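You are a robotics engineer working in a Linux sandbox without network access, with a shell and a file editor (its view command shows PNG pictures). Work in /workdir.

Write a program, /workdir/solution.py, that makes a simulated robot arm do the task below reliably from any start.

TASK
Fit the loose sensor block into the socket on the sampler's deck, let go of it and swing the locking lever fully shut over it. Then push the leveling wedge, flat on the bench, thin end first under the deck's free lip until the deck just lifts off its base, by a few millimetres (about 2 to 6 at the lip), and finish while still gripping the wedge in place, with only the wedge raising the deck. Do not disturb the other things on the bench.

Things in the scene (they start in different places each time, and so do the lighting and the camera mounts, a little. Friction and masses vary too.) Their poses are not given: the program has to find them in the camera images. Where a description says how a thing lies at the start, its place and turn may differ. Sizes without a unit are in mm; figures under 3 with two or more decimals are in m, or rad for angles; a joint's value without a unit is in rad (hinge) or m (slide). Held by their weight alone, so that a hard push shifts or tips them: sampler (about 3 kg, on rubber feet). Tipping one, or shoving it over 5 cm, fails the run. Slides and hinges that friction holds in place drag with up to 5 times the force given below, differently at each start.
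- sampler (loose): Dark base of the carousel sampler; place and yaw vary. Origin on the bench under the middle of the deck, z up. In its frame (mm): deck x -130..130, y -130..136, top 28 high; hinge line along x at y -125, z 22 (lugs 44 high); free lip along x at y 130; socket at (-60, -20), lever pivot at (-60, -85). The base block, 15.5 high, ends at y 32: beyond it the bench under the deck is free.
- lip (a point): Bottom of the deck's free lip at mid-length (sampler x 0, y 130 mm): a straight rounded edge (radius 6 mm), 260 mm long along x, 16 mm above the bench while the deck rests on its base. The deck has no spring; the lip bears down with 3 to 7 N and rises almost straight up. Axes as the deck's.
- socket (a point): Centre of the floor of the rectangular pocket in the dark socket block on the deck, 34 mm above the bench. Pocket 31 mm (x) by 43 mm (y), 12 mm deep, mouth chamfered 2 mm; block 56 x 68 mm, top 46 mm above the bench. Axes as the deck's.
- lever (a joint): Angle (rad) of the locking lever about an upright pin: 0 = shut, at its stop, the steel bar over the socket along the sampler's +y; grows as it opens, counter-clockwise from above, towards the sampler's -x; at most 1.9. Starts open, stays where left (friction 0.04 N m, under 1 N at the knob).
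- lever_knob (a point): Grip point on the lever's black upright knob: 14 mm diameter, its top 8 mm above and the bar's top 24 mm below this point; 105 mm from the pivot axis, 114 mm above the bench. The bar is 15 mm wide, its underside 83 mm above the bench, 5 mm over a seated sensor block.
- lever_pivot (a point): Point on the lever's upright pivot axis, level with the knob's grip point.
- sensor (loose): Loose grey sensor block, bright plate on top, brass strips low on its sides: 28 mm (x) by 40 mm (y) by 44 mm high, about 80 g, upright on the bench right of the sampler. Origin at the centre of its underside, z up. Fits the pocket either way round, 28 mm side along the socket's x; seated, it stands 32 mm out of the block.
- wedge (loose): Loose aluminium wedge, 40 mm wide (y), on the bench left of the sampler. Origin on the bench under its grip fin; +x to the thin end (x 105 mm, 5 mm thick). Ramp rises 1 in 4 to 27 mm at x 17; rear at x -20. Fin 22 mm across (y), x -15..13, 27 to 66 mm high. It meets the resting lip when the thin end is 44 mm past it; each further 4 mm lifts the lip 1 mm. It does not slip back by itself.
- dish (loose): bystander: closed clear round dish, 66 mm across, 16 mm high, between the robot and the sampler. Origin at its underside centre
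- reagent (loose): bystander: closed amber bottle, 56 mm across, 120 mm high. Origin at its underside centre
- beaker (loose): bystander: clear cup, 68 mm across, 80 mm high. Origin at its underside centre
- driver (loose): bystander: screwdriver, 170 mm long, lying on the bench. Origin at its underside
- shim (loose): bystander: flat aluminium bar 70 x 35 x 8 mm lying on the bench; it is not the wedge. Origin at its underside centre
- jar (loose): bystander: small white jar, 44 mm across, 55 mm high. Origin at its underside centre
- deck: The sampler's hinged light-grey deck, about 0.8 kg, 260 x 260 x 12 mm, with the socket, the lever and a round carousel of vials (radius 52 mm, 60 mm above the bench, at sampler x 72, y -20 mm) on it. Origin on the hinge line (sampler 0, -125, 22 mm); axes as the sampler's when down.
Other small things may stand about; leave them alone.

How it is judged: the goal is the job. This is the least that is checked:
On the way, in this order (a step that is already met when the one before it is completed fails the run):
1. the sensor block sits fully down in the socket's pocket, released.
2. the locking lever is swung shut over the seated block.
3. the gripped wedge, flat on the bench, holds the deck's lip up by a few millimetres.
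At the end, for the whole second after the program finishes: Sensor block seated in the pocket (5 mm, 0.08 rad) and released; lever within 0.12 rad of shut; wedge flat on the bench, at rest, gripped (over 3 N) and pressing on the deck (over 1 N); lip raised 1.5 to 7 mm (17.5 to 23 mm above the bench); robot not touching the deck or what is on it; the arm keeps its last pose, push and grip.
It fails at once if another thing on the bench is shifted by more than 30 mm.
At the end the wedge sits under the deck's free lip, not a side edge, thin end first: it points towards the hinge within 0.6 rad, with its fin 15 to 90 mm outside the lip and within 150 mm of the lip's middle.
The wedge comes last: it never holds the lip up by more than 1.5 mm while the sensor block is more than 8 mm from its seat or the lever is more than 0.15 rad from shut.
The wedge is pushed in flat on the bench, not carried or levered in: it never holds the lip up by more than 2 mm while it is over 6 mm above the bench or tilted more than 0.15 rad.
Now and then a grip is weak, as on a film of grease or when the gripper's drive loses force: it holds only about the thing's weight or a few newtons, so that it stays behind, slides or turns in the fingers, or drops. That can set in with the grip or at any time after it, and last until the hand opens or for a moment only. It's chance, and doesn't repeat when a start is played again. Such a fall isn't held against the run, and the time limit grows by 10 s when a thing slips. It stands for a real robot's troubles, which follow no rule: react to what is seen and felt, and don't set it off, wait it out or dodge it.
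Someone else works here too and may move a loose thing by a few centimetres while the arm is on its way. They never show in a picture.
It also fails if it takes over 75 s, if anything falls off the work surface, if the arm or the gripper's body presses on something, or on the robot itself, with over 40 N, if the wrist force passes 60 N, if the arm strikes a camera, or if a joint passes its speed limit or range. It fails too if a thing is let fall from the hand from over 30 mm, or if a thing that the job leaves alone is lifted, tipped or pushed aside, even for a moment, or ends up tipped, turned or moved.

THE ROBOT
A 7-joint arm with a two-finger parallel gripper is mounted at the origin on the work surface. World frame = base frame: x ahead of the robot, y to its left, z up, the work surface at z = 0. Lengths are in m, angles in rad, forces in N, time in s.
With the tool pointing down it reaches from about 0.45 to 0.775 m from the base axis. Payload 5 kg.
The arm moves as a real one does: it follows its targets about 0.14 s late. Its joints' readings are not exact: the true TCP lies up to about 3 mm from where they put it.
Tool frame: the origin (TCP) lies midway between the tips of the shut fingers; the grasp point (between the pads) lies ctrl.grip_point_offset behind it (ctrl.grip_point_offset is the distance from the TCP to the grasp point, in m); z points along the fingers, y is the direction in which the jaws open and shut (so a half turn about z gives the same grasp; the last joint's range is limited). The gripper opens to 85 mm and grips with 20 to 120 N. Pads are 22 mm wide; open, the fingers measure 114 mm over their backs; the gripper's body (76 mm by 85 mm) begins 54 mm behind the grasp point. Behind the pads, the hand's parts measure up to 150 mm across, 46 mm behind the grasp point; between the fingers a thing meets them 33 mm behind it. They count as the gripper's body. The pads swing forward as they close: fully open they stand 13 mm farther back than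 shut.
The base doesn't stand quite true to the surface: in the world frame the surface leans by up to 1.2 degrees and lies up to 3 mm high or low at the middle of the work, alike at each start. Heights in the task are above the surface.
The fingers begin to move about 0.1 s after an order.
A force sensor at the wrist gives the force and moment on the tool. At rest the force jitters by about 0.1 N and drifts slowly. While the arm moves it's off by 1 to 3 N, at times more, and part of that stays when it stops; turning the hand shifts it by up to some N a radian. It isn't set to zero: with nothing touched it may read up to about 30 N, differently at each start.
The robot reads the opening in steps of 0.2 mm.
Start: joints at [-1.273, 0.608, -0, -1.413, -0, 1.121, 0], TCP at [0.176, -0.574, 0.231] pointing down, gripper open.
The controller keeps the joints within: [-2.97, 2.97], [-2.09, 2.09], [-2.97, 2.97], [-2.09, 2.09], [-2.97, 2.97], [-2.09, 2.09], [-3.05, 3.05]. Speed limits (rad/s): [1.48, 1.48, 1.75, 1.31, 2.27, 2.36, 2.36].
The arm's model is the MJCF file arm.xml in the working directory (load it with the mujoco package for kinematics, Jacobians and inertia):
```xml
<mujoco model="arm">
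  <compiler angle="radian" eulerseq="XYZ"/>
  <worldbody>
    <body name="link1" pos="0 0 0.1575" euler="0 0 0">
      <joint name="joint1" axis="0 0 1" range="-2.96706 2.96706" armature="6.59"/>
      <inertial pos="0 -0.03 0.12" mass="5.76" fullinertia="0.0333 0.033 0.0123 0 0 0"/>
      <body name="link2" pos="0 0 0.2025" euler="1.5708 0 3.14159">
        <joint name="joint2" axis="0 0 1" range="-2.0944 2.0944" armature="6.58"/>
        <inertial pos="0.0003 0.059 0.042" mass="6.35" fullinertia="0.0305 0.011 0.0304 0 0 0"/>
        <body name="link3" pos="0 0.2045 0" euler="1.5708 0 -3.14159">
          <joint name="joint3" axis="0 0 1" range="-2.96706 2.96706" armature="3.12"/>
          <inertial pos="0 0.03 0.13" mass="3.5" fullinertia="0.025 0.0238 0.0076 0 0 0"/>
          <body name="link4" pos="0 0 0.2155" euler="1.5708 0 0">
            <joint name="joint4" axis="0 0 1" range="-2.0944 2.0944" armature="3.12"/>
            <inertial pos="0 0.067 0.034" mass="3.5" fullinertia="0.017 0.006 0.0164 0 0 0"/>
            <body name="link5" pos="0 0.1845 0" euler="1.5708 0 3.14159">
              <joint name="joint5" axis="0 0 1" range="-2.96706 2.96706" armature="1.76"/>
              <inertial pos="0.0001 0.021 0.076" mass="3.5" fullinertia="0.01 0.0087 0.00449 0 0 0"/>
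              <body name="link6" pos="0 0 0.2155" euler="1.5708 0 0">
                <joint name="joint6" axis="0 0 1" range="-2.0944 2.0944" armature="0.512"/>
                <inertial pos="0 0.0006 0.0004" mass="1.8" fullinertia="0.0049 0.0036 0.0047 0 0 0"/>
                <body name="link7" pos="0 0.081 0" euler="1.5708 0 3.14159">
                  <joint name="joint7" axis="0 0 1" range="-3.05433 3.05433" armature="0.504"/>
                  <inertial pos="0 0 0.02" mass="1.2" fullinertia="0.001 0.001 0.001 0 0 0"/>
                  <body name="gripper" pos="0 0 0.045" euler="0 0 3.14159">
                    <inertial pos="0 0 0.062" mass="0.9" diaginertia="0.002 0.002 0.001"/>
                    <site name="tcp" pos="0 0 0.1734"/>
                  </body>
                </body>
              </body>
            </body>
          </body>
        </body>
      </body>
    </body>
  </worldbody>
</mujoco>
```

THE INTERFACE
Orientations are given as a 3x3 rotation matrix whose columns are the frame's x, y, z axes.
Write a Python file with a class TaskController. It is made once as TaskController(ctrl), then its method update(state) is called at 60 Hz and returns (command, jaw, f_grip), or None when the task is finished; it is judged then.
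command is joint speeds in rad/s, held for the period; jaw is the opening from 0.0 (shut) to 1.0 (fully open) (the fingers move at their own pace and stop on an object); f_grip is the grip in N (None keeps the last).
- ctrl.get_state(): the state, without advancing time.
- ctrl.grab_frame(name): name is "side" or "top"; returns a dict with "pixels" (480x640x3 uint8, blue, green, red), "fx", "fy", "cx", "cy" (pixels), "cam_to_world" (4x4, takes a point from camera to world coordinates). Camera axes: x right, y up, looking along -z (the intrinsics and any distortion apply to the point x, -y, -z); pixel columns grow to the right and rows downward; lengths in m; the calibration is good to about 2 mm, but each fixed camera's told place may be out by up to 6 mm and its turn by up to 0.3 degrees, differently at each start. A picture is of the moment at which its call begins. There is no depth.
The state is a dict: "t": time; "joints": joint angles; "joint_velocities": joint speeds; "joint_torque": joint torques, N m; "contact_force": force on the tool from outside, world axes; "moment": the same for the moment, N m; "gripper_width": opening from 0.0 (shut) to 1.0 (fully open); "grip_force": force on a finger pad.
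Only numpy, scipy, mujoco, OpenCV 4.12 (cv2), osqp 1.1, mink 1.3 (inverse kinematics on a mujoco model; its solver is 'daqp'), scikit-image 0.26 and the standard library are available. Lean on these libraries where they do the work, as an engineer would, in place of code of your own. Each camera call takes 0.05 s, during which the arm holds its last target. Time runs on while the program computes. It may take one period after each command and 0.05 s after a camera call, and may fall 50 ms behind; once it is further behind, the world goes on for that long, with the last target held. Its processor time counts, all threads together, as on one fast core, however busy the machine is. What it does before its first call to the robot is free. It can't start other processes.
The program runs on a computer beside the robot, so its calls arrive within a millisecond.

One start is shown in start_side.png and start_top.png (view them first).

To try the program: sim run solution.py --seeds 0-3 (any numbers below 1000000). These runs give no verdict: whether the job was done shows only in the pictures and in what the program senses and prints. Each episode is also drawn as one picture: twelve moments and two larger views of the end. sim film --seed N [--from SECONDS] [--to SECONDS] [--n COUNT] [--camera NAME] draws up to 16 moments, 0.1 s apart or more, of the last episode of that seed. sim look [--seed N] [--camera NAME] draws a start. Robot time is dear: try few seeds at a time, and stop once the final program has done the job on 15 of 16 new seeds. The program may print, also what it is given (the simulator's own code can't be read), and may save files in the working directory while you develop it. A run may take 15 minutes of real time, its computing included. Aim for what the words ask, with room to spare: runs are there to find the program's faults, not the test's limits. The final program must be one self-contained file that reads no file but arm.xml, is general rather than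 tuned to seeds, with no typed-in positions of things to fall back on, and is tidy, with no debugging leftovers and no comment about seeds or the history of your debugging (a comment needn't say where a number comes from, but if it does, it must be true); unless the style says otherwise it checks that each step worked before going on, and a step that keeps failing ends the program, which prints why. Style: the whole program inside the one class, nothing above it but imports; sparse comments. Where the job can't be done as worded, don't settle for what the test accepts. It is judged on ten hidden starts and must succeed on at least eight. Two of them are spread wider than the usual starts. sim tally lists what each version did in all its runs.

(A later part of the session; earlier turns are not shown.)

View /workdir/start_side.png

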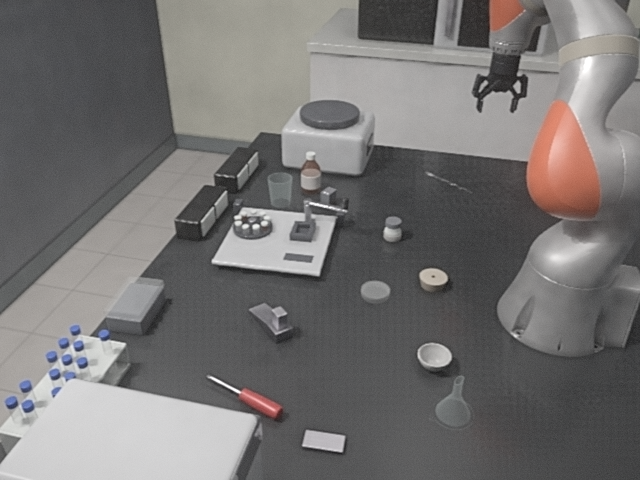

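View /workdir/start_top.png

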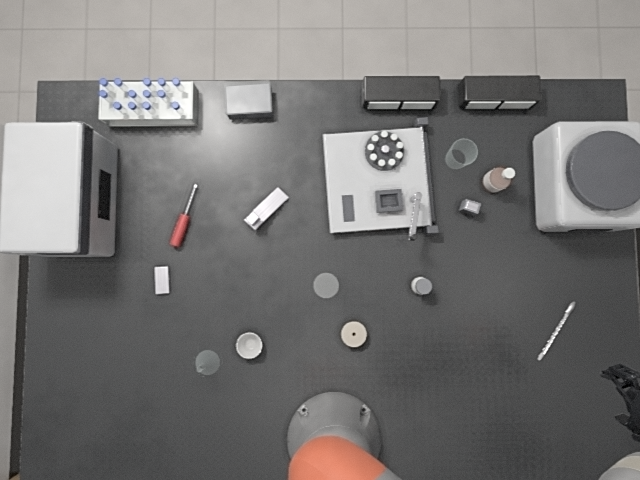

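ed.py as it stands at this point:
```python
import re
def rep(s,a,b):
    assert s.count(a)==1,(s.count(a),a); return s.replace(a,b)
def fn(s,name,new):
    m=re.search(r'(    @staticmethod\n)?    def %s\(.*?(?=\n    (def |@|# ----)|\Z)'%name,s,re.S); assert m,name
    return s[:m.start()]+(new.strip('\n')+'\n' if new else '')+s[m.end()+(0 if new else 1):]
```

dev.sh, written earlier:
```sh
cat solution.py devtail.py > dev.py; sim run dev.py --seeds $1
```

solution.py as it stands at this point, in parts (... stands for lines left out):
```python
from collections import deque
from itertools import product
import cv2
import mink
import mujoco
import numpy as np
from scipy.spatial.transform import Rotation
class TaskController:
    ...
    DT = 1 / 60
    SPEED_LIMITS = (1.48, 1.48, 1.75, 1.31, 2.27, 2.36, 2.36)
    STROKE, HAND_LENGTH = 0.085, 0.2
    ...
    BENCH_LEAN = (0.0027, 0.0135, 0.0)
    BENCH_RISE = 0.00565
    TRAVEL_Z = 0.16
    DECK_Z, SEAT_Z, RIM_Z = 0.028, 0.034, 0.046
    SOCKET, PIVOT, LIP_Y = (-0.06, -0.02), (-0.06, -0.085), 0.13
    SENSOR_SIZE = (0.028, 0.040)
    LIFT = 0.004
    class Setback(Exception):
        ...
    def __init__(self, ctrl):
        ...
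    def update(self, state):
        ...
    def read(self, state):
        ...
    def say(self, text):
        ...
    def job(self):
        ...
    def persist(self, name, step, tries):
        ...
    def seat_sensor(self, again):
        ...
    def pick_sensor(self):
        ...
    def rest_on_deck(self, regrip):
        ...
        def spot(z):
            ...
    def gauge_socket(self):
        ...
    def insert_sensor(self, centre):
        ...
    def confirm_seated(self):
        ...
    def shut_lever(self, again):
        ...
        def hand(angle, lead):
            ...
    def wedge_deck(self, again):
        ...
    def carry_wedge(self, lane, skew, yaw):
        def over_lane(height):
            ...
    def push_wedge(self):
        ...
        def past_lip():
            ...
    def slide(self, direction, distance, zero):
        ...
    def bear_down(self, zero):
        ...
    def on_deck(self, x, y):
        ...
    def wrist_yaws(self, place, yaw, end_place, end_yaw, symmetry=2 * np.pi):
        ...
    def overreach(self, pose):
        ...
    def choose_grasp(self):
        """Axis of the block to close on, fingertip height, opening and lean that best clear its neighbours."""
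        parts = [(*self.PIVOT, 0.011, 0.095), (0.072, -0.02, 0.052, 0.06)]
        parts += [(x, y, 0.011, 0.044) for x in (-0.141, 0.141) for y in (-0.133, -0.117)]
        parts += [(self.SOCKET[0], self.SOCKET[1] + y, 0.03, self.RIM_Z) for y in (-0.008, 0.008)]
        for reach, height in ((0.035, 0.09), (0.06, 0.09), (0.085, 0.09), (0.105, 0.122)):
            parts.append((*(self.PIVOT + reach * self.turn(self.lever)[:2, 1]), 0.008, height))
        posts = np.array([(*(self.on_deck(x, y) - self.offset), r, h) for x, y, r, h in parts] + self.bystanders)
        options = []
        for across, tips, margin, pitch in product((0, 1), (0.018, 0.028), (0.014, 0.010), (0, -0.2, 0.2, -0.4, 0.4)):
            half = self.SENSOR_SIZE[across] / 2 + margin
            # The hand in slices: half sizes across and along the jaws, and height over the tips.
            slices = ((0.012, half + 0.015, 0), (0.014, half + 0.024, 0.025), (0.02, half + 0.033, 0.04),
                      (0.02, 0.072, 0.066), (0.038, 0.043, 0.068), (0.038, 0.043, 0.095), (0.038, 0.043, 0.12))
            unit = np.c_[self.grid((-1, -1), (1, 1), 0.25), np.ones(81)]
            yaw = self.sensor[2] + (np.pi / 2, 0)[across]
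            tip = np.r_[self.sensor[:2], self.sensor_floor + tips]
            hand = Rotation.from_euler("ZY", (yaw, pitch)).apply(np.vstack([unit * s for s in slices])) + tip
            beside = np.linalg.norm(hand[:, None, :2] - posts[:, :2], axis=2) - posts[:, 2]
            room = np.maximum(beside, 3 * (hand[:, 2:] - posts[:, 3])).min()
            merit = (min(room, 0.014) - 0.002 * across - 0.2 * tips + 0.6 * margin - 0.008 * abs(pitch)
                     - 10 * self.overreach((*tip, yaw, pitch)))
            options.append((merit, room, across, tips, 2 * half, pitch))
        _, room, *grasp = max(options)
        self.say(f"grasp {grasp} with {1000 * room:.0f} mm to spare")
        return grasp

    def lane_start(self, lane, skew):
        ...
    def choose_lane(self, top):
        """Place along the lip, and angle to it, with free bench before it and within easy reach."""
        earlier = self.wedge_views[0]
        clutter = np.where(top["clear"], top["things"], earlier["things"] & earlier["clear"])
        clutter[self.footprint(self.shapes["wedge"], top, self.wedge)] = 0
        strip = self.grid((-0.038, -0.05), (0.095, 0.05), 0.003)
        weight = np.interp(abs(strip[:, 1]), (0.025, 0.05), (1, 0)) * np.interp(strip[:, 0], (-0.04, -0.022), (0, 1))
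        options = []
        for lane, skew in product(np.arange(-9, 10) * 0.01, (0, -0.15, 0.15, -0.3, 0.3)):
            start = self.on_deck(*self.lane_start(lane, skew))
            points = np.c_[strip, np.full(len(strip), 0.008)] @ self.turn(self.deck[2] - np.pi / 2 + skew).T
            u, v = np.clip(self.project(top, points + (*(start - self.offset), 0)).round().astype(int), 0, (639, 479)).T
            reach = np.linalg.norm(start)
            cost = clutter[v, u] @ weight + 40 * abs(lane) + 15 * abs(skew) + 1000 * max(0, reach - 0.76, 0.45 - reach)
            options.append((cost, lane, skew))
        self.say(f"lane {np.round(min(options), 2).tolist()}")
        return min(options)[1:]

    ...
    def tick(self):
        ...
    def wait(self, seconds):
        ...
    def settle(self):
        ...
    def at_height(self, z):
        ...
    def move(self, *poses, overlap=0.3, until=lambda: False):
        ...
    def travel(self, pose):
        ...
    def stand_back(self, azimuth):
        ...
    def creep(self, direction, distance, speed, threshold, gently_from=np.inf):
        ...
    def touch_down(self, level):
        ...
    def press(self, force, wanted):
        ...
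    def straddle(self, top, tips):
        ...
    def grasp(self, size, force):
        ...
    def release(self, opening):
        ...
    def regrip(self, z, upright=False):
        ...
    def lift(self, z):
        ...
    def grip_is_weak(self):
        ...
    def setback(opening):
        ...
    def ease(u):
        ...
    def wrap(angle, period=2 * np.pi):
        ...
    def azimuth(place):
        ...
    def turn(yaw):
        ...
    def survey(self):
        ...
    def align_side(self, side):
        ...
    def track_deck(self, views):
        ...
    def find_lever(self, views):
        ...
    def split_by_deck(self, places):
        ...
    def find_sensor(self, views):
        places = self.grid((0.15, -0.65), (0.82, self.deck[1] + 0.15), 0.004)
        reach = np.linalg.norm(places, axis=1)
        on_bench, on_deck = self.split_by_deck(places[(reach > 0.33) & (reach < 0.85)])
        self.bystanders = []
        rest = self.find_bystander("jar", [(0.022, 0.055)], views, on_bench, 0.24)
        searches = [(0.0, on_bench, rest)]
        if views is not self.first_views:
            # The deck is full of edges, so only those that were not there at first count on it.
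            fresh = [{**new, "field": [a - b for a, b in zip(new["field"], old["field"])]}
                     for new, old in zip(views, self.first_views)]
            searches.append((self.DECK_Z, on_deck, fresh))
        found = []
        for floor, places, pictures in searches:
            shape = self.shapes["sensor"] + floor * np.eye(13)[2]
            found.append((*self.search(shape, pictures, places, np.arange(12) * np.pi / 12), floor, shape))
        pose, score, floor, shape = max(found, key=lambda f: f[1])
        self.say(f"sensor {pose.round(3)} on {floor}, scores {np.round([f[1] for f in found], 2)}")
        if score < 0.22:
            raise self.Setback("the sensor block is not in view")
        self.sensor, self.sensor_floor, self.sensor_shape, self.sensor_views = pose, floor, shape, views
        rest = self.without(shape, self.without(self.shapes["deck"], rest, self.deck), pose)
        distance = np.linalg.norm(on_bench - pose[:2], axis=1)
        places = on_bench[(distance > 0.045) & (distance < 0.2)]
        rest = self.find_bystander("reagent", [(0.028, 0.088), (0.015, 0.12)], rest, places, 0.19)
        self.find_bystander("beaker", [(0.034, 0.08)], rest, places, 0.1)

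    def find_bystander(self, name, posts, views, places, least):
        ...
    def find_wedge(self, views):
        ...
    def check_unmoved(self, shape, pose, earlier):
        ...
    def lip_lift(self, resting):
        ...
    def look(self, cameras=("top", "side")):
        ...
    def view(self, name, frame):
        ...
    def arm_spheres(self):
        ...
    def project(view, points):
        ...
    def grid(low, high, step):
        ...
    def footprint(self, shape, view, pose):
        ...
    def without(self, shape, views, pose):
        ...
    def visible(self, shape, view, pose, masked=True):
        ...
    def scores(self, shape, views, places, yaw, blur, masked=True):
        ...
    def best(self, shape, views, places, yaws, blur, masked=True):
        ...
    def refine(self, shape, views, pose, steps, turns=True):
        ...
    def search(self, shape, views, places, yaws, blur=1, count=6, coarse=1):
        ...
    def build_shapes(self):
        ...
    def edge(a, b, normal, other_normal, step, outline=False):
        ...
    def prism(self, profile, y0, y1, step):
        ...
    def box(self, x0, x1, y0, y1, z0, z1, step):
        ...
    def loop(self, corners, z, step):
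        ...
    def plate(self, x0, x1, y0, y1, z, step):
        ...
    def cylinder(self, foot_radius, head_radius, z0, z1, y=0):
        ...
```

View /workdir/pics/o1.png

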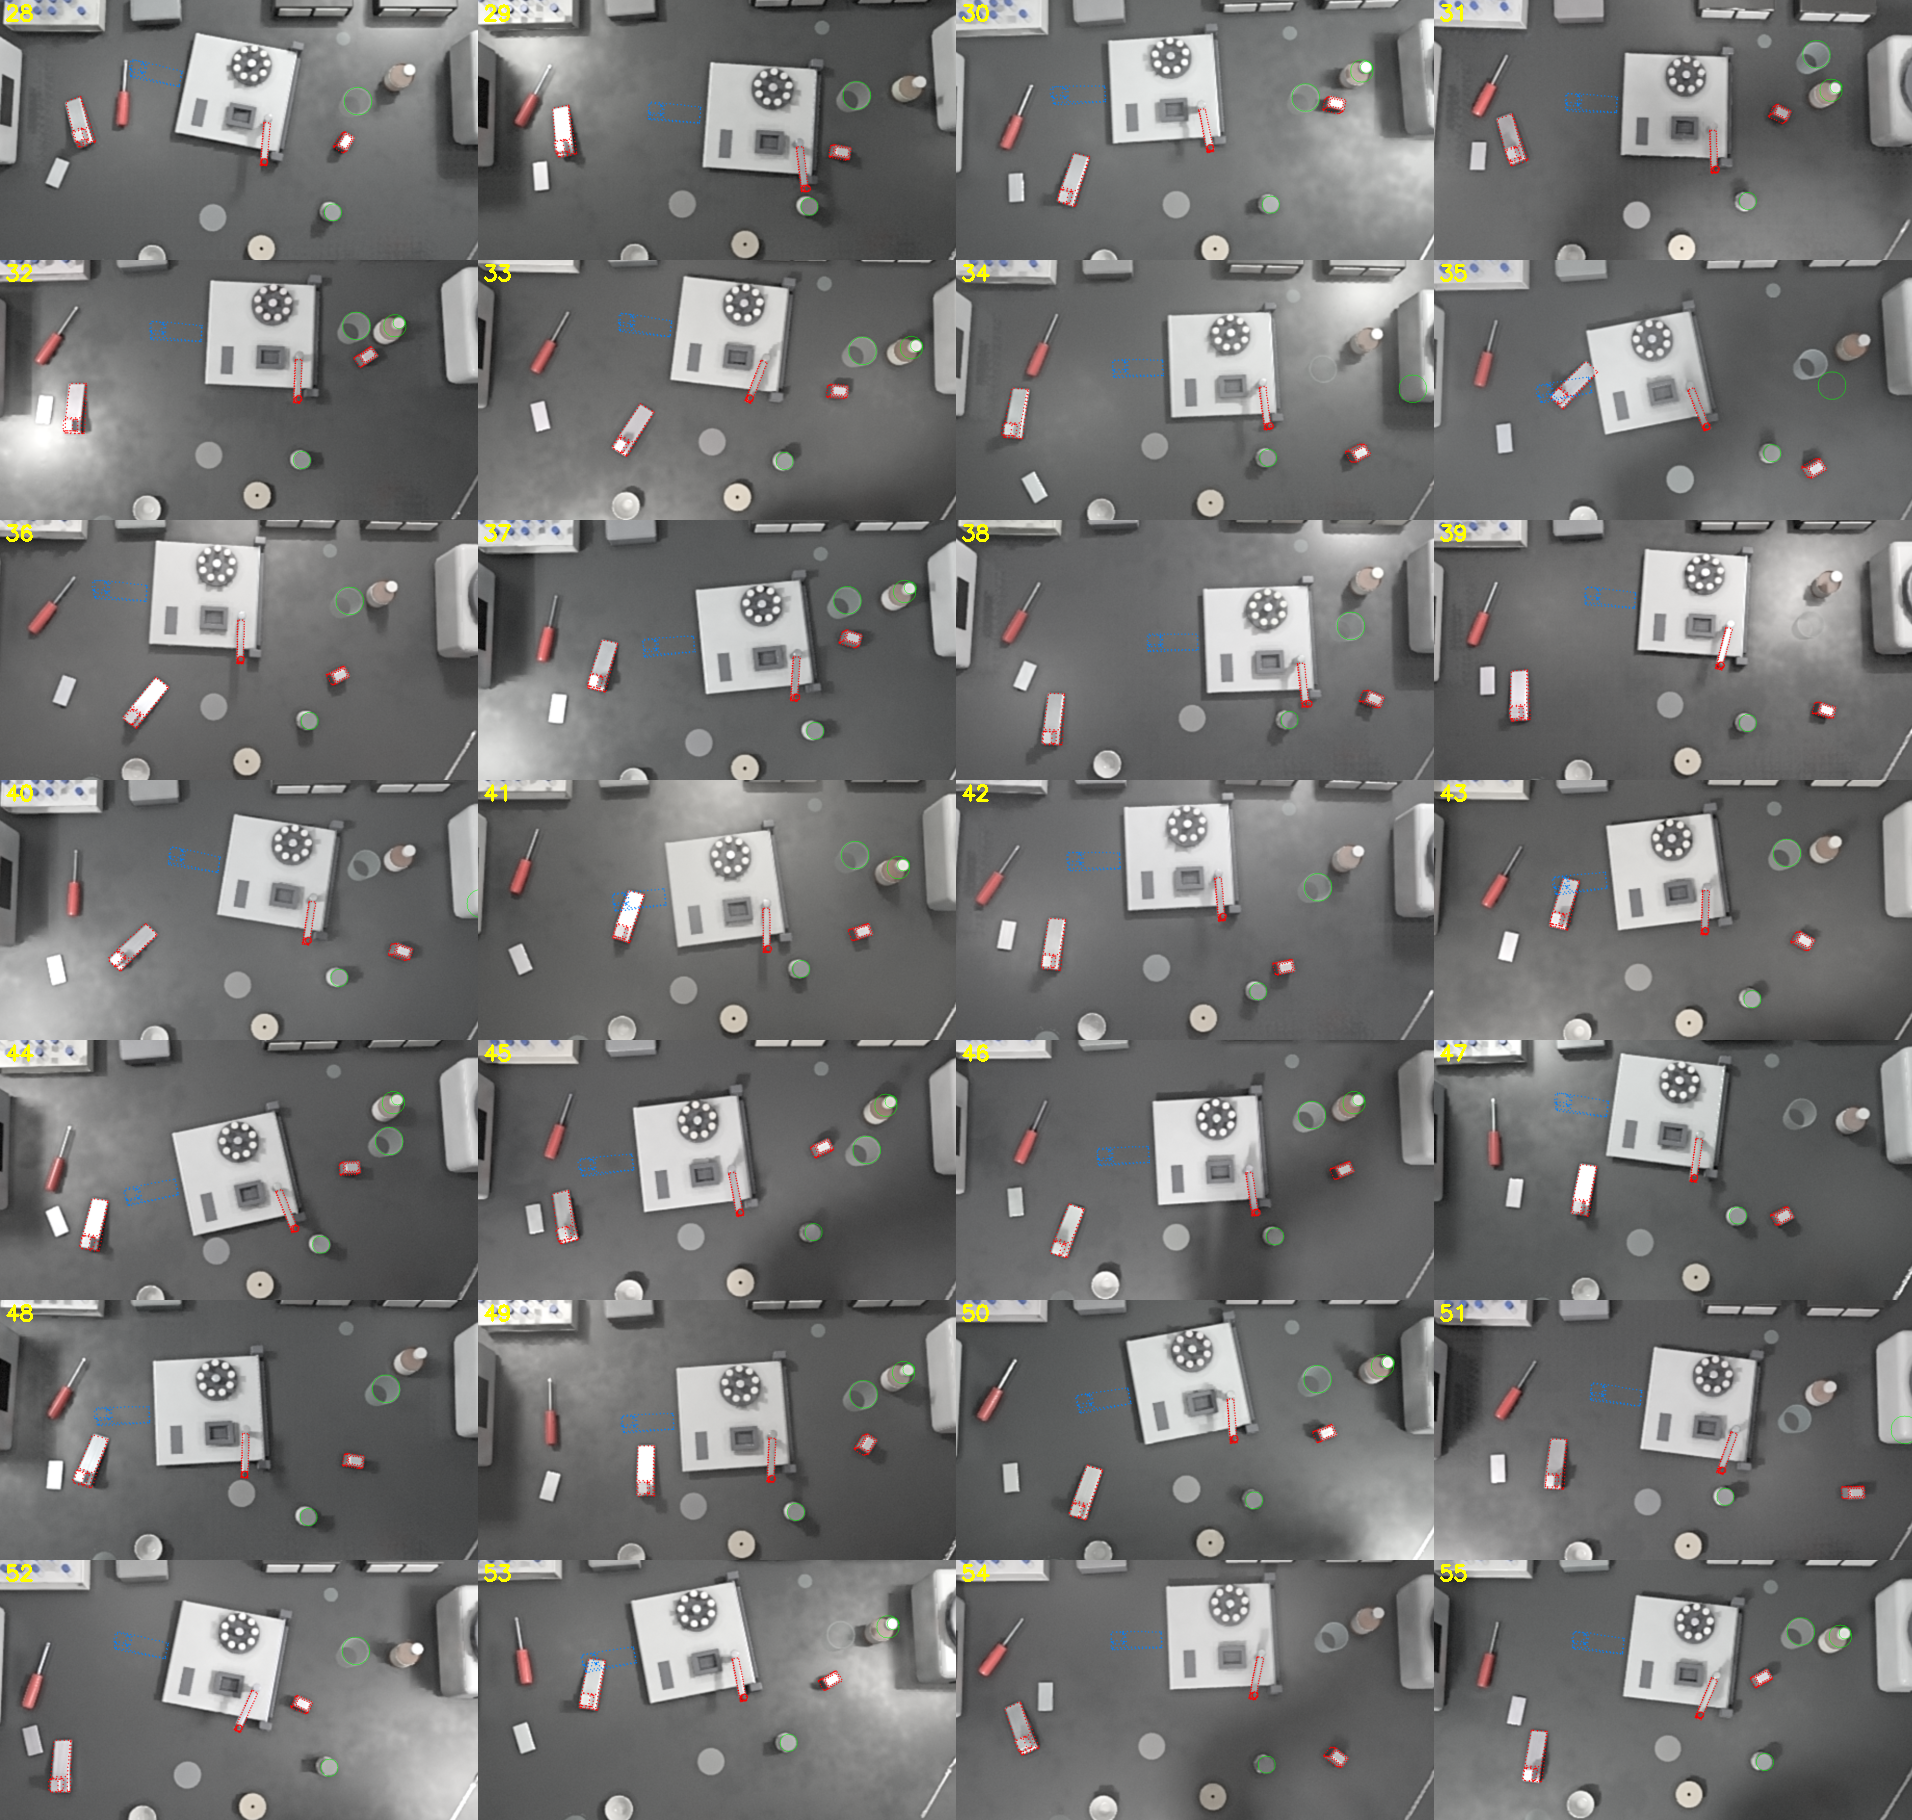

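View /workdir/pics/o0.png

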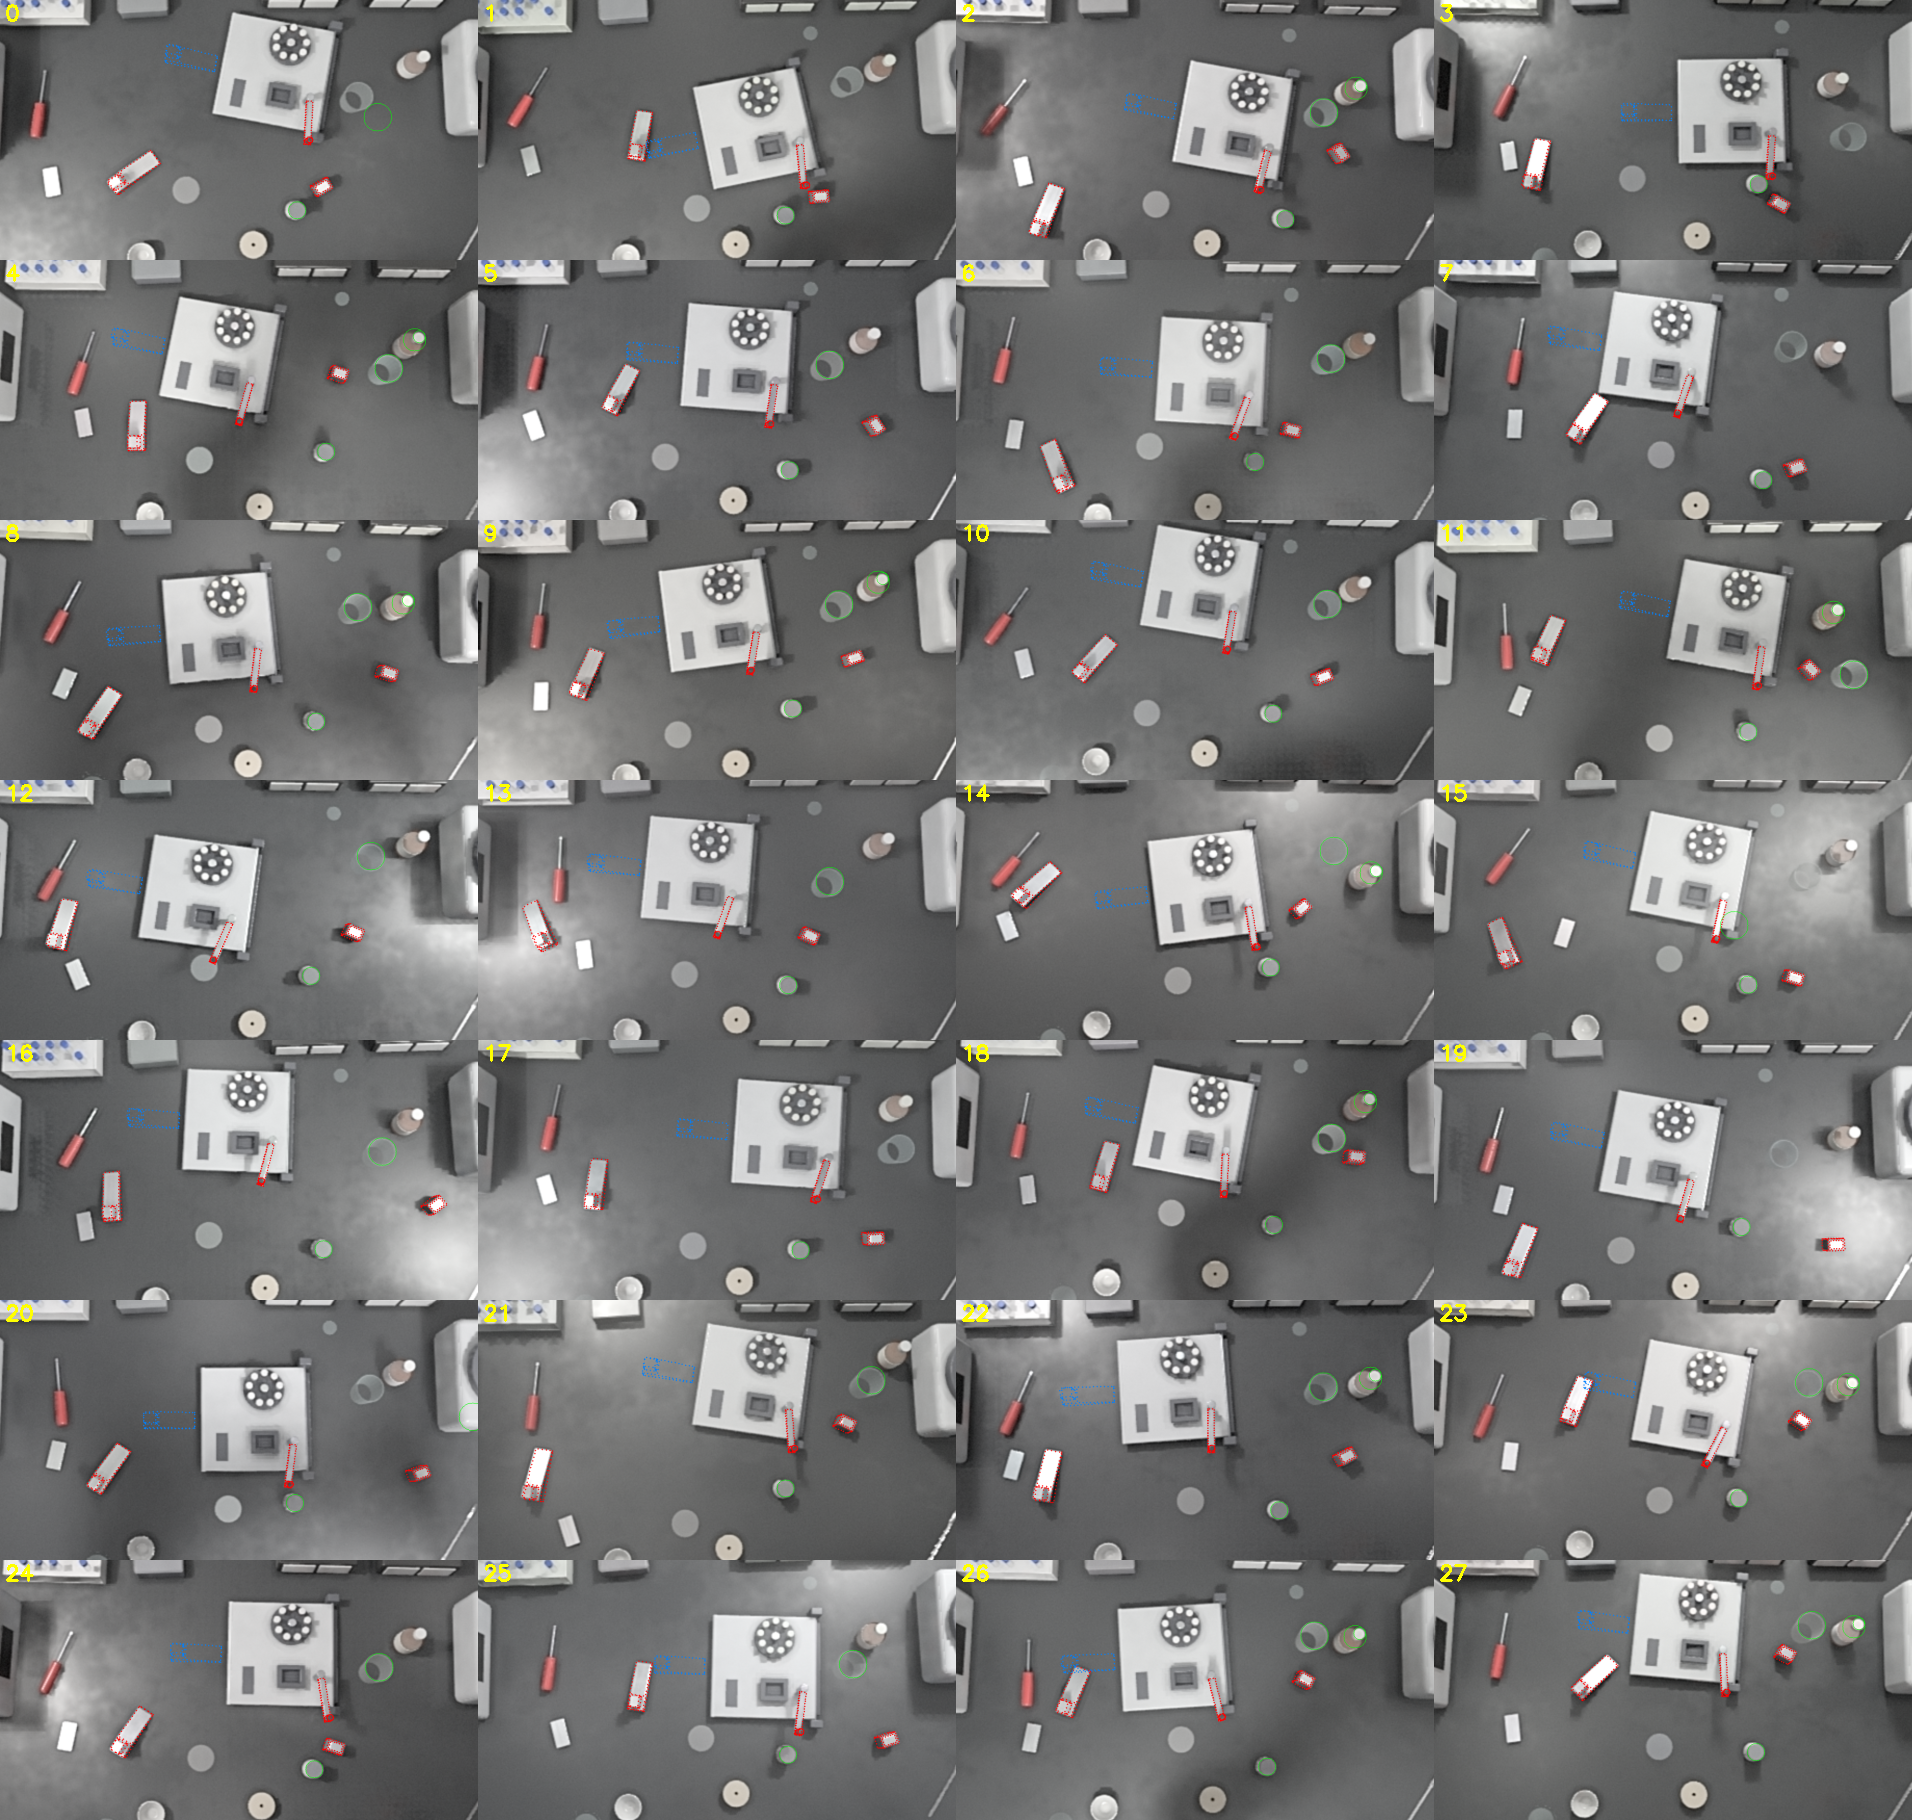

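```bash
cd /workdir; cat > e4.py <<'E'
from ed import *
s=open('solution.py').read()
s=rep(s,"""        self.bystanders = []
        rest = self.find_bystander("jar", [(0.022, 0.055)], views, on_bench, 0.24)
        searches = [(0.0, on_bench, rest)]
""","""        # The jar looks much like the block: it is ruled out where it is the better match.
        yaws = np.arange(12) * np.pi / 12
        jar, score = self.search(self.shapes["jar"], views, on_bench, [0.0], count=4, coarse=2)
        around = self.grid(jar[:2] - 0.02, jar[:2] + 0.02, 0.004)
        is_jar = score > self.search(self.shapes["sensor"], views, around, yaws, count=2)[1]
        searches = [(0.0, on_bench, self.without(self.shapes["jar"], views, jar) if is_jar else views)]
""")
s=rep(s,"places, np.arange(12) * np.pi / 12), floor","places, yaws), floor")
s=rep(s,"""self.without(self.shapes["deck"], rest, self.deck), pose)
        distance = np.linalg.norm(on_bench - pose[:2], axis=1)
        places = on_bench[(distance > 0.045) & (distance < 0.2)]
        rest = self.find_bystander("reagent", [(0.028, 0.088), (0.015, 0.12)], rest, places, 0.19)
        self.find_bystander("beaker", [(0.034, 0.08)], rest, places, 0.1)
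""","""self.without(self.shapes["deck"], views, self.deck), pose)
        distance = np.linalg.norm(on_bench - pose[:2], axis=1)
        self.bystanders = []
        for name, posts, within, least in (("jar", [(0.022, 0.055)], 0.18, 0.21),
                                           ("reagent", [(0.028, 0.082), (0.023, 0.094), (0.015, 0.12)], 0.2, 0.19),
                                           ("beaker", [(0.034, 0.08)], 0.14, 0.08)):
            places = on_bench[(distance > 0.04) & (distance < within)]
            if len(places):
                place, score = self.search(self.shapes[name], rest, places, [0.0], count=4, coarse=2)
                self.say(f"{name} {score:.2f}")
                if score > least:
                    self.bystanders += [(*place[:2], *post) for post in posts]
                    rest = self.without(self.shapes[name], rest, place)
""")
s=fn(s,'find_bystander','')
s=rep(s,"(0, -0.2, 0.2, -0.4, 0.4))","(0, -0.25, 0.25, -0.5, 0.5))")
s=rep(s,"cost = clutter[v, u] @ weight + 40 * abs(lane) + 15 * abs(skew)","cost = clutter[v, u] @ weight + 20 * abs(lane) + 6 * abs(skew)")
open('solution.py','w').write(s)
E
python e4.py; OMP_NUM_THREADS=1 python t3.py | cut -d' ' -f1,5- > t3.out; awk '$3<0.31 || $14<16 || $15!="[0.0,"' t3.out; for s in 30 32 35 28; do bash dev.sh $s | cut -c1-200 | grep -v -e jar -e reagent -e beaker & sleep 3; wait; done
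```

```text
1 sens 0.42 wedge 0.43 r 0.45 0.53 [0, 0.028, 0.048, -0.25] with 8 [0.0, 0.0, 0.0] 0.35 0.06 0.05
3 sens 0.41 wedge 0.43 r 0.44 0.53 [0, 0.018, 0.056, 0.5] with 14 [0.0, 0.0, 0.0] 0.39 0.08 0.09
10 sens 0.39 wedge 0.42 r 0.58 0.53 [0, 0.018, 0.056, 0] with 31 [0.2, -0.01, 0.0] 0.36 0.13 0.08
11 sens 0.29 wedge 0.41 r 0.60 0.63 [0, 0.018, 0.056, 0] with 18 [0.0, 0.0, 0.0] 0.17 0.35 0.44
20 sens 0.3 wedge 0.46 r 0.64 0.51 [0, 0.018, 0.056, 0] with 59 [0.0, 0.0, 0.0] 0.06 0.10 0.09
21 sens 0.32 wedge 0.39 r 0.67 0.60 [0, 0.018, 0.056, 0] with 12 [0.0, 0.0, 0.0] 0.13 0.17 0.31
24 sens 0.45 wedge 0.43 r 0.47 0.50 [0, 0.018, 0.056, 0.5] with 12 [0.0, 0.0, 0.0] 0.38 0.12 0.07
28 sens 0.42 wedge 0.35 r 0.59 0.67 [0, 0.018, 0.056, 0] with 20 [6.18, 0.01, 0.0] 0.36 0.10 0.23
30 sens 0.39 wedge 0.50 r 0.71 0.50 [0, 0.028, 0.048, -0.25] with 4 [0.0, 0.0, 0.0] 0.13 0.22 0.11
32 sens 0.41 wedge 0.35 r 0.68 0.60 [1, 0.018, 0.068, -0.5] with 0 [0.0, 0.0, 0.0] 0.18 0.29 0.34
47 sens 0.38 wedge 0.47 r 0.49 0.51 [0, 0.018, 0.056, 0] with 57 [0.2, -0.01, 0.0] 0.34 0.06 0.05
65 sens 0.43 wedge 0.44 r 0.53 0.43 [0, 0.018, 0.056, 0] with 42 [0.2, -0.01, 0.0] 0.33 0.11 0.07
67 sens 0.4 wedge 0.42 r 0.49 0.50 [0, 0.018, 0.056, 0] with 12 [0.0, 0.0, 0.0] 0.37 0.06 0.06
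71 sens 0.31 wedge 0.42 r 0.64 0.55 [0, 0.018, 0.056, 0] with 12 [0.0, 0.0, 0.0] 0.16 0.31 0.31
seed 30: ran (40.49 s, 0.68 s of it while the program computed)
  peaks (forces smoothed over 0.04 s; joint_speed as a share of its limit): {'wrist_N': 14.98, 'joint_speed': 0.8}
  printed:
    /workdir/logs/1799222032155.pkl
      0.1 s  lever score 0.25
      0.1 s  deck [0.661 0.059 0.037], lever 1.70, side shift [-3.8 -1.3]
      0.1 s  sensor [ 0.608 -0.358  2.88 ] on 0.0, scores [0.39]
      0.1 s  wedge [0.402 0.299 6.003], score 0.50
      0.1 s  grasp [0, 0.028, 0.048, -0.25] with 3 mm to spare
      2.9 s  unmoved? 0.31 -> 0.31
      4.6 s  gripped 26.7 mm with 49 N
      9.2 s  touched +0.2 mm from where expected
     10.9 s  gripped 27.2 mm with 49 N
     15.0 s  socket felt [3.2 1.9] mm from where seen
     17.4 s  block stopped -0.4 mm from its seat, [-0. -0.] mm aside
     17.6 s  sensor seated
     26.5 s  lever shut, its stop -0.8 mm from where expected
     26.6 s  lane [0.0, 0.0, 0.0]
     28.6 s  unmoved? 0.53 -> 0.51
     30.5 s  gripped 21.0 mm with 78 N
     34.5 s  touched -0.0 mm from where expected
     38.2 s  lip felt with the thin end 45 mm past it
     39.2 s  lip seen raised by 3.7 mm
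     39.2 s  done
seed 30 drawn, picture: /workdir/pics/film_93_30.png
1 run
seed 32: stopped at 23.40 s: the arm or the gripper's body pressed on something with over 40 N (gripper body/arm wrist3 on lever_c2) (23.4 s, 0.65 s of it while the program computed)
  peaks (forces smoothed over 0.04 s; joint_speed as a share of its limit): {'wrist_N': 42.24, 'joint_speed': 0.8}
  printed:
    /workdir/logs/1799222109614.pkl
      0.1 s  lever score 0.21
      0.1 s  deck [ 0.664 -0.065 -0.069], lever 1.56, side shift [-0.3 -1.8]
      0.1 s  sensor [ 0.601 -0.321  0.565] on 0.0, scores [0.41]
      0.1 s  wedge [ 0.45   0.403 -0.037], score 0.35
      0.1 s  grasp [1, 0.018, 0.068, -0.5] with 0 mm to spare
      2.9 s  unmoved? 0.37 -> 0.38
      4.8 s  gripped 39.0 mm with 51 N
      9.2 s  touched +0.1 mm from where expected
     10.6 s  gripped 39.0 mm with 50 N
     15.6 s  socket felt [ 4.8 -8.4] mm from where seen
     18.0 s  block stopped -0.6 mm from its seat, [ 0. -0.] mm aside
     18.2 s  sensor seated
seed 32 drawn, picture: /workdir/pics/film_94_32.png
1 run
seed 35: ran (43.27 s, 0.95 s of it while the program computed)
  peaks (forces smoothed over 0.04 s; joint_speed as a share of its limit): {'wrist_N': 19.52, 'joint_speed': 0.74}; upsets: ['sensor was moved 22 mm at 1.3 s']
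  printed:
    /workdir/logs/1799222160181.pkl
      0.1 s  lever score 0.23
      0.1 s  deck [0.598 0.054 0.185], lever 1.74, side shift [1.7 1.8]
      0.1 s  sensor [ 0.357 -0.339  0.503] on 0.0, scores [0.37]
      0.1 s  wedge [0.539 0.271 5.541], score 0.40
      0.1 s  grasp [0, 0.018, 0.056, 0] with 36 mm to spare
      2.6 s  unmoved? 0.29 -> 0.03
      2.6 s  seating the sensor: it has been moved
      4.4 s  sensor [ 0.361 -0.361  0.524] on 0.0, scores [0.38 0.04]
      4.4 s  grasp [0, 0.018, 0.056, 0] with 57 mm to spare
      6.4 s  unmoved? 0.30 -> 0.29
      8.1 s  gripped 27.0 mm with 50 N
     12.9 s  touched +0.2 mm from where expected
     17.2 s  socket felt [3.9 0.5] mm from where seen
     19.6 s  block stopped -0.2 mm from its seat, [-0.   0.1] mm aside
     19.9 s  sensor seated
     28.9 s  lever shut, its stop -1.1 mm from where expected
     29.0 s  lane [0.0, 0.0, 0.0]
     30.8 s  unmoved? 0.37 -> 0.37
     32.7 s  gripped 20.8 mm with 79 N
     37.3 s  touched +0.1 mm from where expected
     41.0 s  lip felt with the thin end 45 mm past it
     42.0 s  lip seen raised by 3.6 mm
     42.0 s  done
seed 35 drawn, picture: /workdir/pics/film_95_35.png
1 run
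seed 28: ran (43.07 s, 0.65 s of it while the program computed)
  peaks (forces smoothed over 0.04 s; joint_speed as a share of its limit): {'wrist_N': 15.33, 'joint_speed': 0.74}
  printed:
    /workdir/logs/1799222239552.pkl
      0.1 s  lever score 0.28
      0.1 s  deck [ 0.654  0.016 -0.187], lever 1.68, side shift [ 0.2 -0.8]
      0.1 s  sensor [ 0.531 -0.252  1.027] on 0.0, scores [0.42]
      0.1 s  wedge [0.538 0.403 0.362], score 0.35
      0.1 s  grasp [0, 0.018, 0.056, 0] with 20 mm to spare
      2.8 s  unmoved? 0.36 -> 0.37
      4.6 s  gripped 27.2 mm with 50 N
      9.6 s  touched +0.3 mm from where expected
     14.0 s  socket felt [5.8 0.5] mm from where seen
     16.4 s  block stopped -0.1 mm from its seat, [0.1 0. ] mm aside
     19.1 s  touched +0.5 mm from where expected
     19.1 s  sensor seated
     27.8 s  lever shut, its stop -1.1 mm from where expected
     27.9 s  lane [9.42, 0.0, 0.0]
     30.1 s  unmoved? 0.30 -> 0.29
     32.0 s  gripped 20.8 mm with 79 N
     36.6 s  touched -0.0 mm from where expected
     40.8 s  lip felt with the thin end 52 mm past it
     41.8 s  lip seen raised by 3.8 mm
     41.8 s  done
seed 28 drawn, picture: /workdir/pics/film_96_28.png
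1 run
```

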